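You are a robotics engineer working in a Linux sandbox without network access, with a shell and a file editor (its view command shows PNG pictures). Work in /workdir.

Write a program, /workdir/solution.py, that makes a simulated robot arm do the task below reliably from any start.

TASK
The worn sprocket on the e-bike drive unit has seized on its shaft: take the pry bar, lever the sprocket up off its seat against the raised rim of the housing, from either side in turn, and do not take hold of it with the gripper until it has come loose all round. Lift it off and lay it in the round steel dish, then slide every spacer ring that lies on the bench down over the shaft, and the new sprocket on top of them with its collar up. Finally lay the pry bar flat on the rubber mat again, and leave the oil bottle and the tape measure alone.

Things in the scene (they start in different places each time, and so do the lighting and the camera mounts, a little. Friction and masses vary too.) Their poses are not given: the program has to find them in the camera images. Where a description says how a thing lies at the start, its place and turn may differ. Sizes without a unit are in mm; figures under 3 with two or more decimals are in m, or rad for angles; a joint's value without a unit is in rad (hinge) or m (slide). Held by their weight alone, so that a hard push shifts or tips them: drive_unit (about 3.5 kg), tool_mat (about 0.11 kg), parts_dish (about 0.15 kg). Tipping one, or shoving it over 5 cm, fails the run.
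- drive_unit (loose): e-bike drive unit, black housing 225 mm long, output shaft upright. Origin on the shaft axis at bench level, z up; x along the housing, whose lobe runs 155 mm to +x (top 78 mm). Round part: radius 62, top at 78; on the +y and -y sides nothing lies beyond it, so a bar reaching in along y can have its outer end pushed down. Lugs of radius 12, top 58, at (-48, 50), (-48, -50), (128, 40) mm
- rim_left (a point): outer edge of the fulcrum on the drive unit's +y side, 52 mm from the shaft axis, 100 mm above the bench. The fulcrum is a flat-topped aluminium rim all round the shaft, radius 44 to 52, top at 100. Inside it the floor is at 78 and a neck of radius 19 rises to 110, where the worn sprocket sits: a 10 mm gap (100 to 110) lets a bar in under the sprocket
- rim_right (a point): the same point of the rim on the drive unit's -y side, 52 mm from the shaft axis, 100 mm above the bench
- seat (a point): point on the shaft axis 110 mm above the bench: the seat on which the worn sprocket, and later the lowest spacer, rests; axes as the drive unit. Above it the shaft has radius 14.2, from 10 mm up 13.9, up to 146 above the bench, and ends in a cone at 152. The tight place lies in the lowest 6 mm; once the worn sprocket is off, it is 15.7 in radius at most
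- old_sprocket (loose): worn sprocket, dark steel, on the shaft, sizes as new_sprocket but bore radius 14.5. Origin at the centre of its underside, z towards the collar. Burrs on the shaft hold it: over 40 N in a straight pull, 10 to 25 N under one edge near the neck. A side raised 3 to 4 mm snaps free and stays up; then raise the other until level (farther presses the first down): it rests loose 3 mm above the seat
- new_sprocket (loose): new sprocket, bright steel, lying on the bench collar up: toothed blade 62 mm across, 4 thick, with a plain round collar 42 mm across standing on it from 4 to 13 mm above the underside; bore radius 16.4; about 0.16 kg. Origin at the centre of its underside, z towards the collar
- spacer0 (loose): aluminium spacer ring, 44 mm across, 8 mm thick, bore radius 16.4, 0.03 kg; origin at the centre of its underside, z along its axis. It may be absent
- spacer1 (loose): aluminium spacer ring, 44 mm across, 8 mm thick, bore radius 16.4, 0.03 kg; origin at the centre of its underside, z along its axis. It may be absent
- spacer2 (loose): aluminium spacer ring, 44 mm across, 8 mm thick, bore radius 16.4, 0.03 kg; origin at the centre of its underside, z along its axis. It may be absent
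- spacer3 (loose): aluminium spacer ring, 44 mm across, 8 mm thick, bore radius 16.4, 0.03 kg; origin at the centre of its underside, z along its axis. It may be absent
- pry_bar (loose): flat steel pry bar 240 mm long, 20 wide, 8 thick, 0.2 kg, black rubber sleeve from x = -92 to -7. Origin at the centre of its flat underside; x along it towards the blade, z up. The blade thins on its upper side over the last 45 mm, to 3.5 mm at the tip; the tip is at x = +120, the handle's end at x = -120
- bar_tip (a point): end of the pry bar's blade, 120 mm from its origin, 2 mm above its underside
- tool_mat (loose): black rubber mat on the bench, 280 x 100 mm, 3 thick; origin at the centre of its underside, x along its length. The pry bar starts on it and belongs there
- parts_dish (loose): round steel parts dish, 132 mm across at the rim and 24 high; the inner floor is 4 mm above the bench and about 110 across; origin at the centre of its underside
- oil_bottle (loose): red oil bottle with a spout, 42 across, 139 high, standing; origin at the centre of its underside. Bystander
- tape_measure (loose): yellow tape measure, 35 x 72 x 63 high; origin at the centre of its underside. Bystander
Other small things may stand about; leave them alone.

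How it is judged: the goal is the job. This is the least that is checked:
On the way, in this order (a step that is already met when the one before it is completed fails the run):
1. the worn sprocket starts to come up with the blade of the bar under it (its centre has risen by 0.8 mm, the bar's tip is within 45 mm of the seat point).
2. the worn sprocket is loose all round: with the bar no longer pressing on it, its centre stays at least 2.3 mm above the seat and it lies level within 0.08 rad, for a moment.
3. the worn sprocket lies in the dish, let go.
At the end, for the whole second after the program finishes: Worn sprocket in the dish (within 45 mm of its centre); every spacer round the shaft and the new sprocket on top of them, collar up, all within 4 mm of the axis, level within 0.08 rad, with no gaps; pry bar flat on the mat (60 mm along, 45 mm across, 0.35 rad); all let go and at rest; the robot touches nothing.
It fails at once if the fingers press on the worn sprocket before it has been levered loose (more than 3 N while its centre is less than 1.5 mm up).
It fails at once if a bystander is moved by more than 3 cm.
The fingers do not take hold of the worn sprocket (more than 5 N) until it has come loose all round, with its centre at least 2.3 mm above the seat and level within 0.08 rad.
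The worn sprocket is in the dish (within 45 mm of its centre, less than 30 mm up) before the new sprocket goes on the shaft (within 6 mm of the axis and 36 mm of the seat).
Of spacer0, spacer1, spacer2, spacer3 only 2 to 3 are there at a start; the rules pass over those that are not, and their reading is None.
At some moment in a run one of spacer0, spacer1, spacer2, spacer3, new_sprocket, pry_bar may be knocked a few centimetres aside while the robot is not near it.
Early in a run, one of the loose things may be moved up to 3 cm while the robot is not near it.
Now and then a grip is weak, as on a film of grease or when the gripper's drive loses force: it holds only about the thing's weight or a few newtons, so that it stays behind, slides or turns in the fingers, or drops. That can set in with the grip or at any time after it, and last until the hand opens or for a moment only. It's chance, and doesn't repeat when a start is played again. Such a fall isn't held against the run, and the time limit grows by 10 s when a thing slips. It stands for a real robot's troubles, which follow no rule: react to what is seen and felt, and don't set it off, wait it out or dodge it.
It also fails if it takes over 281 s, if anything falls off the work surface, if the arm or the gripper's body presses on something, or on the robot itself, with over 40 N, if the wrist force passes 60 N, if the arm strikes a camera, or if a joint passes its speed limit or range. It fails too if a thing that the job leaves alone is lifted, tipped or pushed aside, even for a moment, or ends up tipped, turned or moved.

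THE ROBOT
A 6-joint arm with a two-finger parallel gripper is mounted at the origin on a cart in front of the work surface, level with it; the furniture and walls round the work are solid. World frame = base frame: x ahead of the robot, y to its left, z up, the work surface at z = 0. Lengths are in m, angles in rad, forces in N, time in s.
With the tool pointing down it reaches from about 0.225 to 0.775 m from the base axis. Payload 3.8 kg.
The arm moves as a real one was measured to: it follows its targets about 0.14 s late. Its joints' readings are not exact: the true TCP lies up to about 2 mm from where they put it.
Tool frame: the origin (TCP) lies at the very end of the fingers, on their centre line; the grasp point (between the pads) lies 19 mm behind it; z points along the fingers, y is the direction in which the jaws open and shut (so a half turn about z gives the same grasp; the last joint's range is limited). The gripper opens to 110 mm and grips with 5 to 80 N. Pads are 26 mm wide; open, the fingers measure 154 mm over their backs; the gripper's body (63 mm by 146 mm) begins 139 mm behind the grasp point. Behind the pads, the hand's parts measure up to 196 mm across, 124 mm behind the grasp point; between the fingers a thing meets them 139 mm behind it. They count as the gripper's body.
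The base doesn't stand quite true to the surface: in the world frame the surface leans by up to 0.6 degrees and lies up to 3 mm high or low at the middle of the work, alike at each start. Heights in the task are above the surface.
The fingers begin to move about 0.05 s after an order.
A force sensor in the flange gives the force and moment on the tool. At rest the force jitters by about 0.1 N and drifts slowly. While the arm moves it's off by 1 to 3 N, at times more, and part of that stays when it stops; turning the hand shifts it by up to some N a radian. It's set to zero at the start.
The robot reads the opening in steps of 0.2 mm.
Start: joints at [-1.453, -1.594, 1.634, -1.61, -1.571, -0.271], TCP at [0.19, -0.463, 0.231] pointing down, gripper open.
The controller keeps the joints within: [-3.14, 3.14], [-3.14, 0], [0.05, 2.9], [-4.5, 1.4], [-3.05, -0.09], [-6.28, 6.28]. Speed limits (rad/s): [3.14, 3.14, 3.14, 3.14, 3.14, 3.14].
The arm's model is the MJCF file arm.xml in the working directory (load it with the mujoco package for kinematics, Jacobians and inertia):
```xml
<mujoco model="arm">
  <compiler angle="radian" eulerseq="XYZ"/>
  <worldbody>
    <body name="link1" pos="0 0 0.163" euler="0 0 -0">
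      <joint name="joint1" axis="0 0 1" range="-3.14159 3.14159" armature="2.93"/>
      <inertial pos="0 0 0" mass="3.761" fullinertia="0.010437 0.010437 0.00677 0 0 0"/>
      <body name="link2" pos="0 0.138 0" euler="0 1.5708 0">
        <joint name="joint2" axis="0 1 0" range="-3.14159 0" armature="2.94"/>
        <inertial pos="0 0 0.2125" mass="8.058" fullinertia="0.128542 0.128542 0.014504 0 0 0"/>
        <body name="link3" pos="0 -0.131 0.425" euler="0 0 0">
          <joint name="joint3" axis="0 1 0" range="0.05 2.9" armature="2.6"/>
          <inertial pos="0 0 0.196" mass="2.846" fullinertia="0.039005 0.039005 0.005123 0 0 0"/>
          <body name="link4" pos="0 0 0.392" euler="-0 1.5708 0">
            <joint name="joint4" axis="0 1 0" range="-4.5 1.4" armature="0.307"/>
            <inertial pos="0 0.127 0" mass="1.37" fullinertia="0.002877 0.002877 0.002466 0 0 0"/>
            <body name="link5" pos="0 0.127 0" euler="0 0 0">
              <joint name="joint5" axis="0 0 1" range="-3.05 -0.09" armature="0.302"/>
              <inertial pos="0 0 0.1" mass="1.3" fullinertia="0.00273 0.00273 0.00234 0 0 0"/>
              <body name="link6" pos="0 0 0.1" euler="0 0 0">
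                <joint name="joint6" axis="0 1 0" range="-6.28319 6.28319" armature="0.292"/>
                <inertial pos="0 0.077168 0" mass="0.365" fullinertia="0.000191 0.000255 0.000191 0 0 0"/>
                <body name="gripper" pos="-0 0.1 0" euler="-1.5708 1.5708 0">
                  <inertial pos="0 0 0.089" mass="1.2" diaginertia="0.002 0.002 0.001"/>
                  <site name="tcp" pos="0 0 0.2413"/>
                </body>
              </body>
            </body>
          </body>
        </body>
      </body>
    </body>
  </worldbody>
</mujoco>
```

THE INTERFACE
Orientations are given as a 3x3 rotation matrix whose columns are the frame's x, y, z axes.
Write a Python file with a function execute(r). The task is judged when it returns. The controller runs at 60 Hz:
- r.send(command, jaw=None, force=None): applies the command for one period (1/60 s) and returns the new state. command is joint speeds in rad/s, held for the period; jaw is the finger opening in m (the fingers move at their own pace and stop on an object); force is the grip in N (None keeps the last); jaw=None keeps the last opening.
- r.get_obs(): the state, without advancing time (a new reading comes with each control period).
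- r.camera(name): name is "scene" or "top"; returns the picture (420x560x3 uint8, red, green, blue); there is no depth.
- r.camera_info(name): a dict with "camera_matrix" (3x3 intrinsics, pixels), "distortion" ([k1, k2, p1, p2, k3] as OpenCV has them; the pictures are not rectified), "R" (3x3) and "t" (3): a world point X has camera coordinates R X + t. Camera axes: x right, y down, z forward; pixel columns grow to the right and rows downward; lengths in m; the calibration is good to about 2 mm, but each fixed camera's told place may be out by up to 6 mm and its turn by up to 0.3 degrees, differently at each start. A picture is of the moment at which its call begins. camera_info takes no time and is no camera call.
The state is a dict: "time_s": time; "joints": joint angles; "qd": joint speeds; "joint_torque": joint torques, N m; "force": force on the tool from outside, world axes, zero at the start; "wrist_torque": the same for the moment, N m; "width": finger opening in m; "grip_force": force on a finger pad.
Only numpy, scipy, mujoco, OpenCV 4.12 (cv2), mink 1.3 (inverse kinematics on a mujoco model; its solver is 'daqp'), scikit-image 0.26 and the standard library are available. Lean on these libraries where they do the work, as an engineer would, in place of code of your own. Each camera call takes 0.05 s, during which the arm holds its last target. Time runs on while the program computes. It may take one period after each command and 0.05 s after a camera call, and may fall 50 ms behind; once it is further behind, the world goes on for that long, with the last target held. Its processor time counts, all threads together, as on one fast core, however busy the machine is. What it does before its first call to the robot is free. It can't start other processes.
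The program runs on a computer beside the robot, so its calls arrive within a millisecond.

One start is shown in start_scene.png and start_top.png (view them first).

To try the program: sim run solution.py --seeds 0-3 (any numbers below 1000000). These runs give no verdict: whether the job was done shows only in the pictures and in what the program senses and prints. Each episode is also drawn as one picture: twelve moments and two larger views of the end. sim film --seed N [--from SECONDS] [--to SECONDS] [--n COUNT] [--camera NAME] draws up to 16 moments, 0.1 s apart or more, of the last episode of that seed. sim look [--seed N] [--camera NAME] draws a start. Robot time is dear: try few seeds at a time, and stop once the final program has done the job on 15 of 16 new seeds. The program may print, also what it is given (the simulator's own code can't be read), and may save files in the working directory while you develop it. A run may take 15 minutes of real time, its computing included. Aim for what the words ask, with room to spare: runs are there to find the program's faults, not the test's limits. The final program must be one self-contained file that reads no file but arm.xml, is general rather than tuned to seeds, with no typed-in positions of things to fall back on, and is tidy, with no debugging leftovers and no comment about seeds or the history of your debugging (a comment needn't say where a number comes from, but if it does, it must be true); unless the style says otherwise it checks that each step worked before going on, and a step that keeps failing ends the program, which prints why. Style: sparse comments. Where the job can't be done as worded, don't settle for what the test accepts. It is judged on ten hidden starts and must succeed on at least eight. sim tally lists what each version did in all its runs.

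View /workdir/start_scene.png

View /workdir/start_top.png

```bash
cd /workdir; ls -la; sim --help; sim run --help; sim look --help; sim film --help; nproc; python -V
```

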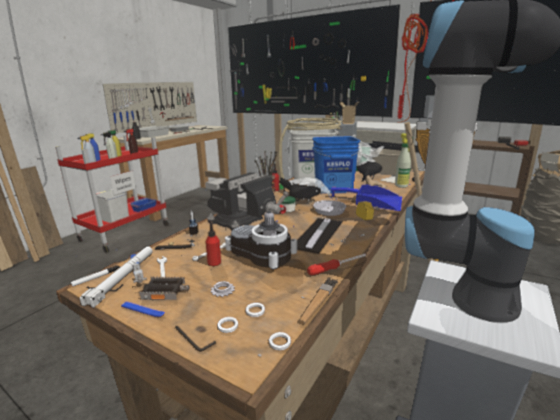

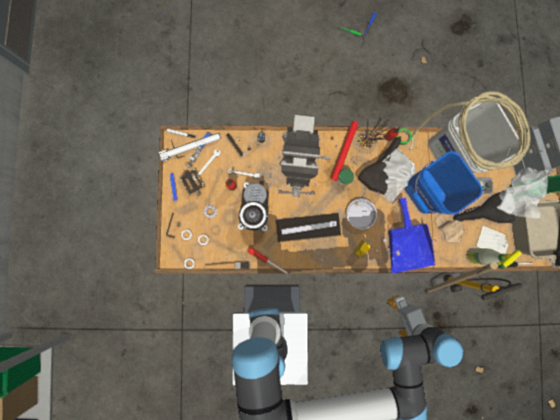

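```text
total 676
drwxr-xr-x  3 agent agent   4096 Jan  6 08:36 .
drwxr-xr-x 23 root  root    4096 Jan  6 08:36 ..
-rw-r--r--  1 agent agent   1907 Jan  1  1970 arm.xml
drwxr-xr-x  2 agent agent   4096 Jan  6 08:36 pics
-rw-r--r--  1 agent agent 326583 Jan  1  1970 start_scene.png
-rw-r--r--  1 agent agent 346614 Jan  1  1970 start_top.png
usage: sim [-h] {run,look,film,tally} ...

positional arguments:
  {run,look,film,tally}

options:
  -h, --help            show this help message and exit
usage: sim run [-h] [--seeds SEEDS] [--film] program

positional arguments:
  program

options:
  -h, --help     show this help message and exit
  --seeds SEEDS
  --film
usage: sim look [-h] [--seed SEED] [--camera CAMERA]

options:
  -h, --help       show this help message and exit
  --seed SEED
  --camera CAMERA
usage: sim film [-h] [--seed SEED] [--from START] [--to STOP] [--n N]
                [--camera CAMERA]

options:
  -h, --help       show this help message and exit
  --seed SEED
  --from START
  --to STOP
  --n N
  --camera CAMERA
4
Python 3.13.15
```

```bash
cd /workdir; mkdir -p data; cat > grab.py <<'E'
import numpy as np, pickle, glob, time
def execute(r):
    d={}
    for c in ('scene','top'):
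        d[c]=[r.camera(c) for _ in range(4)]; d[c+'_info']=r.camera_info(c)
    d['obs']=r.get_obs()
    print(d['scene_info'],d['top_info'],d['obs'])
    pickle.dump(d,open('data/g%d.pkl'%time.time_ns(),'wb'))
E
time sim run grab.py --seeds 0-3; ls data pics; sim tally
```

```text
seed 0: ran (1.7 s)
  peaks (forces smoothed over 0.04 s; joint_speed as a share of its limit): {'wrist_N': 0.03, 'joint_speed': 0.0}
  printed:
    {'camera_matrix': array([[329.29460165,   0.        , 279.75592548],
           [  0.        , 329.29460165, 209.97680129],
           [  0.        ,   0.        ,   1.        ]]), 'distortion': array([-0.06915351,  0.        ,  0.        ,  0.        ,  0.        ]), 'R': array([[-0.85348143, -0.5208996 , -0.01526626],
           [-0.17590985,  0.31555213, -0.9324605 ],
           [ 0.4905356 , -0.79315223, -0.36094925]]), 't': array([0.47150551, 0.20103116, 0.74769613])} {'camera_matrix': array([[333.77189443,   0.        , 281.72553796],
           [  0.        , 333.77189443, 207.16931076],
           [  0.        ,   0.        ,   1.        ]]), 'distortion': array([-0.04351204,  0.        ,  0.        ,  0.        ,  0.        ]), 'R': array([[ 0.00270657, -0.9999536 ,  0.00924545],
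           [-0.99681083, -0.00343521, -0.07972688],
           [ 0.07975494, -0.00900018, -0.99677387]]), 't': array([-0.02305077,  0.62136114,  1.41917717])} {'time_s': 0.4, 'joints': array([-1.453296, -1.594296,  1.6338  , -1.610304, -1.5708  , -0.271296]), 'qd': array([ 0.00138071, -0.00074326,  0.00117461, -0.00047949,  0.00221903,
           -0.00141425]), 'joint_torque': array([ 2.68263322e-01, -2.37535105e+01, -2.45884775e+01, -2.79857731e+00,
           -1.88412204e-03, -1.95817784e-03]), 'force': array([0.08238188, 0.09525364, 0.10228721]), 'wrist_torque': array([-0.00569313,  0.0016403 ,  0.00826433]), 'grip_force': 0.0, 'width': 0.110547}
seed 1: ran (1.7 s)
  peaks (forces smoothed over 0.04 s; joint_speed as a share of its limit): {'wrist_N': 0.03, 'joint_speed': 0.0}
  printed:
    {'camera_matrix': array([[329.29460165,   0.        , 279.75592548],
           [  0.        , 329.29460165, 209.97680129],
           [  0.        ,   0.        ,   1.        ]]), 'distortion': array([-0.06915351,  0.        ,  0.        ,  0.        ,  0.        ]), 'R': array([[-0.83255943, -0.55391916,  0.00428501],
           [-0.20657196,  0.30328858, -0.93023871],
           [ 0.51397746, -0.77536417, -0.36692993]]), 't': array([0.51019437, 0.21171026, 0.74186471])} {'camera_matrix': array([[333.77189443,   0.        , 281.72553796],
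           [  0.        , 333.77189443, 207.16931076],
           [  0.        ,   0.        ,   1.        ]]), 'distortion': array([-0.04351204,  0.        ,  0.        ,  0.        ,  0.        ]), 'R': array([[-0.01923504, -0.99973475,  0.01266644],
           [-0.99822978,  0.01848988, -0.05652822],
           [ 0.05627902, -0.01373134, -0.99832065]]), 't': array([-0.02762128,  0.58798765,  1.42876221])} {'time_s': 0.4, 'joints': array([-1.453296, -1.594296,  1.6338  , -1.610304, -1.5708  , -0.271296]), 'qd': array([-0.00228029,  0.00122032,  0.00119987, -0.00252855,  0.00097258,
           -0.00024517]), 'joint_torque': array([ 3.04623786e-01, -2.37282356e+01, -2.45583830e+01, -2.80507640e+00,
            7.27831709e-03,  2.62392374e-02]), 'force': array([ 0.19879986,  0.0224924 , -0.0362543 ]), 'wrist_torque': array([-0.00085082,  0.00517696,  0.00021759]), 'grip_force': 0.0, 'width': 0.110547}
seed 2: ran (1.7 s)
  peaks (forces smoothed over 0.04 s; joint_speed as a share of its limit): {'wrist_N': 0.03, 'joint_speed': 0.0}
  printed:
    {'camera_matrix': array([[329.29460165,   0.        , 279.75592548],
           [  0.        , 329.29460165, 209.97680129],
           [  0.        ,   0.        ,   1.        ]]), 'distortion': array([-0.06915351,  0.        ,  0.        ,  0.        ,  0.        ]), 'R': array([[-0.83880113, -0.54432137,  0.01126538],
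           [-0.2106963 ,  0.30546525, -0.92860005],
           [ 0.50201567, -0.78128435, -0.3709111 ]]), 't': array([0.47219904, 0.21663204, 0.74764011])} {'camera_matrix': array([[333.77189443,   0.        , 281.72553796],
           [  0.        , 333.77189443, 207.16931076],
           [  0.        ,   0.        ,   1.        ]]), 'distortion': array([-0.04351204,  0.        ,  0.        ,  0.        ,  0.        ]), 'R': array([[-0.02937999, -0.99956508,  0.00254451],
           [-0.99658893,  0.02909592, -0.07722652],
           [ 0.0771189 , -0.00480475, -0.99701033]]), 't': array([-0.0154793 ,  0.60651322,  1.44640086])} {'time_s': 0.4, 'joints': array([-1.453296, -1.594296,  1.6338  , -1.610304, -1.5708  , -0.271296]), 'qd': array([-0.00353448,  0.00043141,  0.00140035,  0.00257916,  0.00177852,
            0.00058397]), 'joint_torque': array([ 2.50680906e-01, -2.37488598e+01, -2.45377350e+01, -2.81266058e+00,
           -3.79769065e-03, -1.70218565e-02]), 'force': array([ 0.17751245, -0.10688641,  0.10455141]), 'wrist_torque': array([ 0.00121817, -0.00671295, -0.00155742]), 'grip_force': 0.0, 'width': 0.110547}
seed 3: ran (1.7 s)
  peaks (forces smoothed over 0.04 s; joint_speed as a share of its limit): {'wrist_N': 0.03, 'joint_speed': 0.0}
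  printed:
    {'camera_matrix': array([[329.29460165,   0.        , 279.75592548],
           [  0.        , 329.29460165, 209.97680129],
           [  0.        ,   0.        ,   1.        ]]), 'distortion': array([-0.06915351,  0.        ,  0.        ,  0.        ,  0.        ]), 'R': array([[-0.83218106, -0.55367328,  0.03034115],
           [-0.22409015,  0.28575279, -0.93173438],
           [ 0.50720636, -0.78217085, -0.36187079]]), 't': array([0.48430865, 0.23691971, 0.74949598])} {'camera_matrix': array([[333.77189443,   0.        , 281.72553796],
           [  0.        , 333.77189443, 207.16931076],
           [  0.        ,   0.        ,   1.        ]]), 'distortion': array([-0.04351204,  0.        ,  0.        ,  0.        ,  0.        ]), 'R': array([[-0.01249348, -0.99991149,  0.0045737 ],
           [-0.9978957 ,  0.01217699, -0.06368585],
           [ 0.06362452, -0.00535974, -0.99795952]]), 't': array([-0.02707692,  0.60141785,  1.44831707])} {'time_s': 0.4, 'joints': array([-1.453296, -1.594296,  1.6338  , -1.610304, -1.5708  , -0.271296]), 'qd': array([ 0.00119295, -0.00199092, -0.00131968,  0.00017785,  0.0004304 ,
            0.0028651 ]), 'joint_torque': array([ 2.70795956e-01, -2.36932238e+01, -2.45403596e+01, -2.80748062e+00,
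            2.27108486e-02,  1.00671403e-02]), 'force': array([-0.03290166, -0.14400327,  0.03788233]), 'wrist_torque': array([ 0.00167549, -0.00087089,  0.00131313]), 'grip_force': 0.0, 'width': 0.110547}
4 run
data:
g1799224691315946878.pkl
g1799224691404436354.pkl
g1799224691428659108.pkl
g1799224692609595650.pkl

pics:
version 1, grab.py: 4 runs, on seeds 0-3; peak wrist force 0 N, highest fall 0 mm, largest shift of a thing to be left alone 0 mm
The program as it stands hasn't run.

real	0m27.281s
user	0m0.046s
sys	0m0.008s
```

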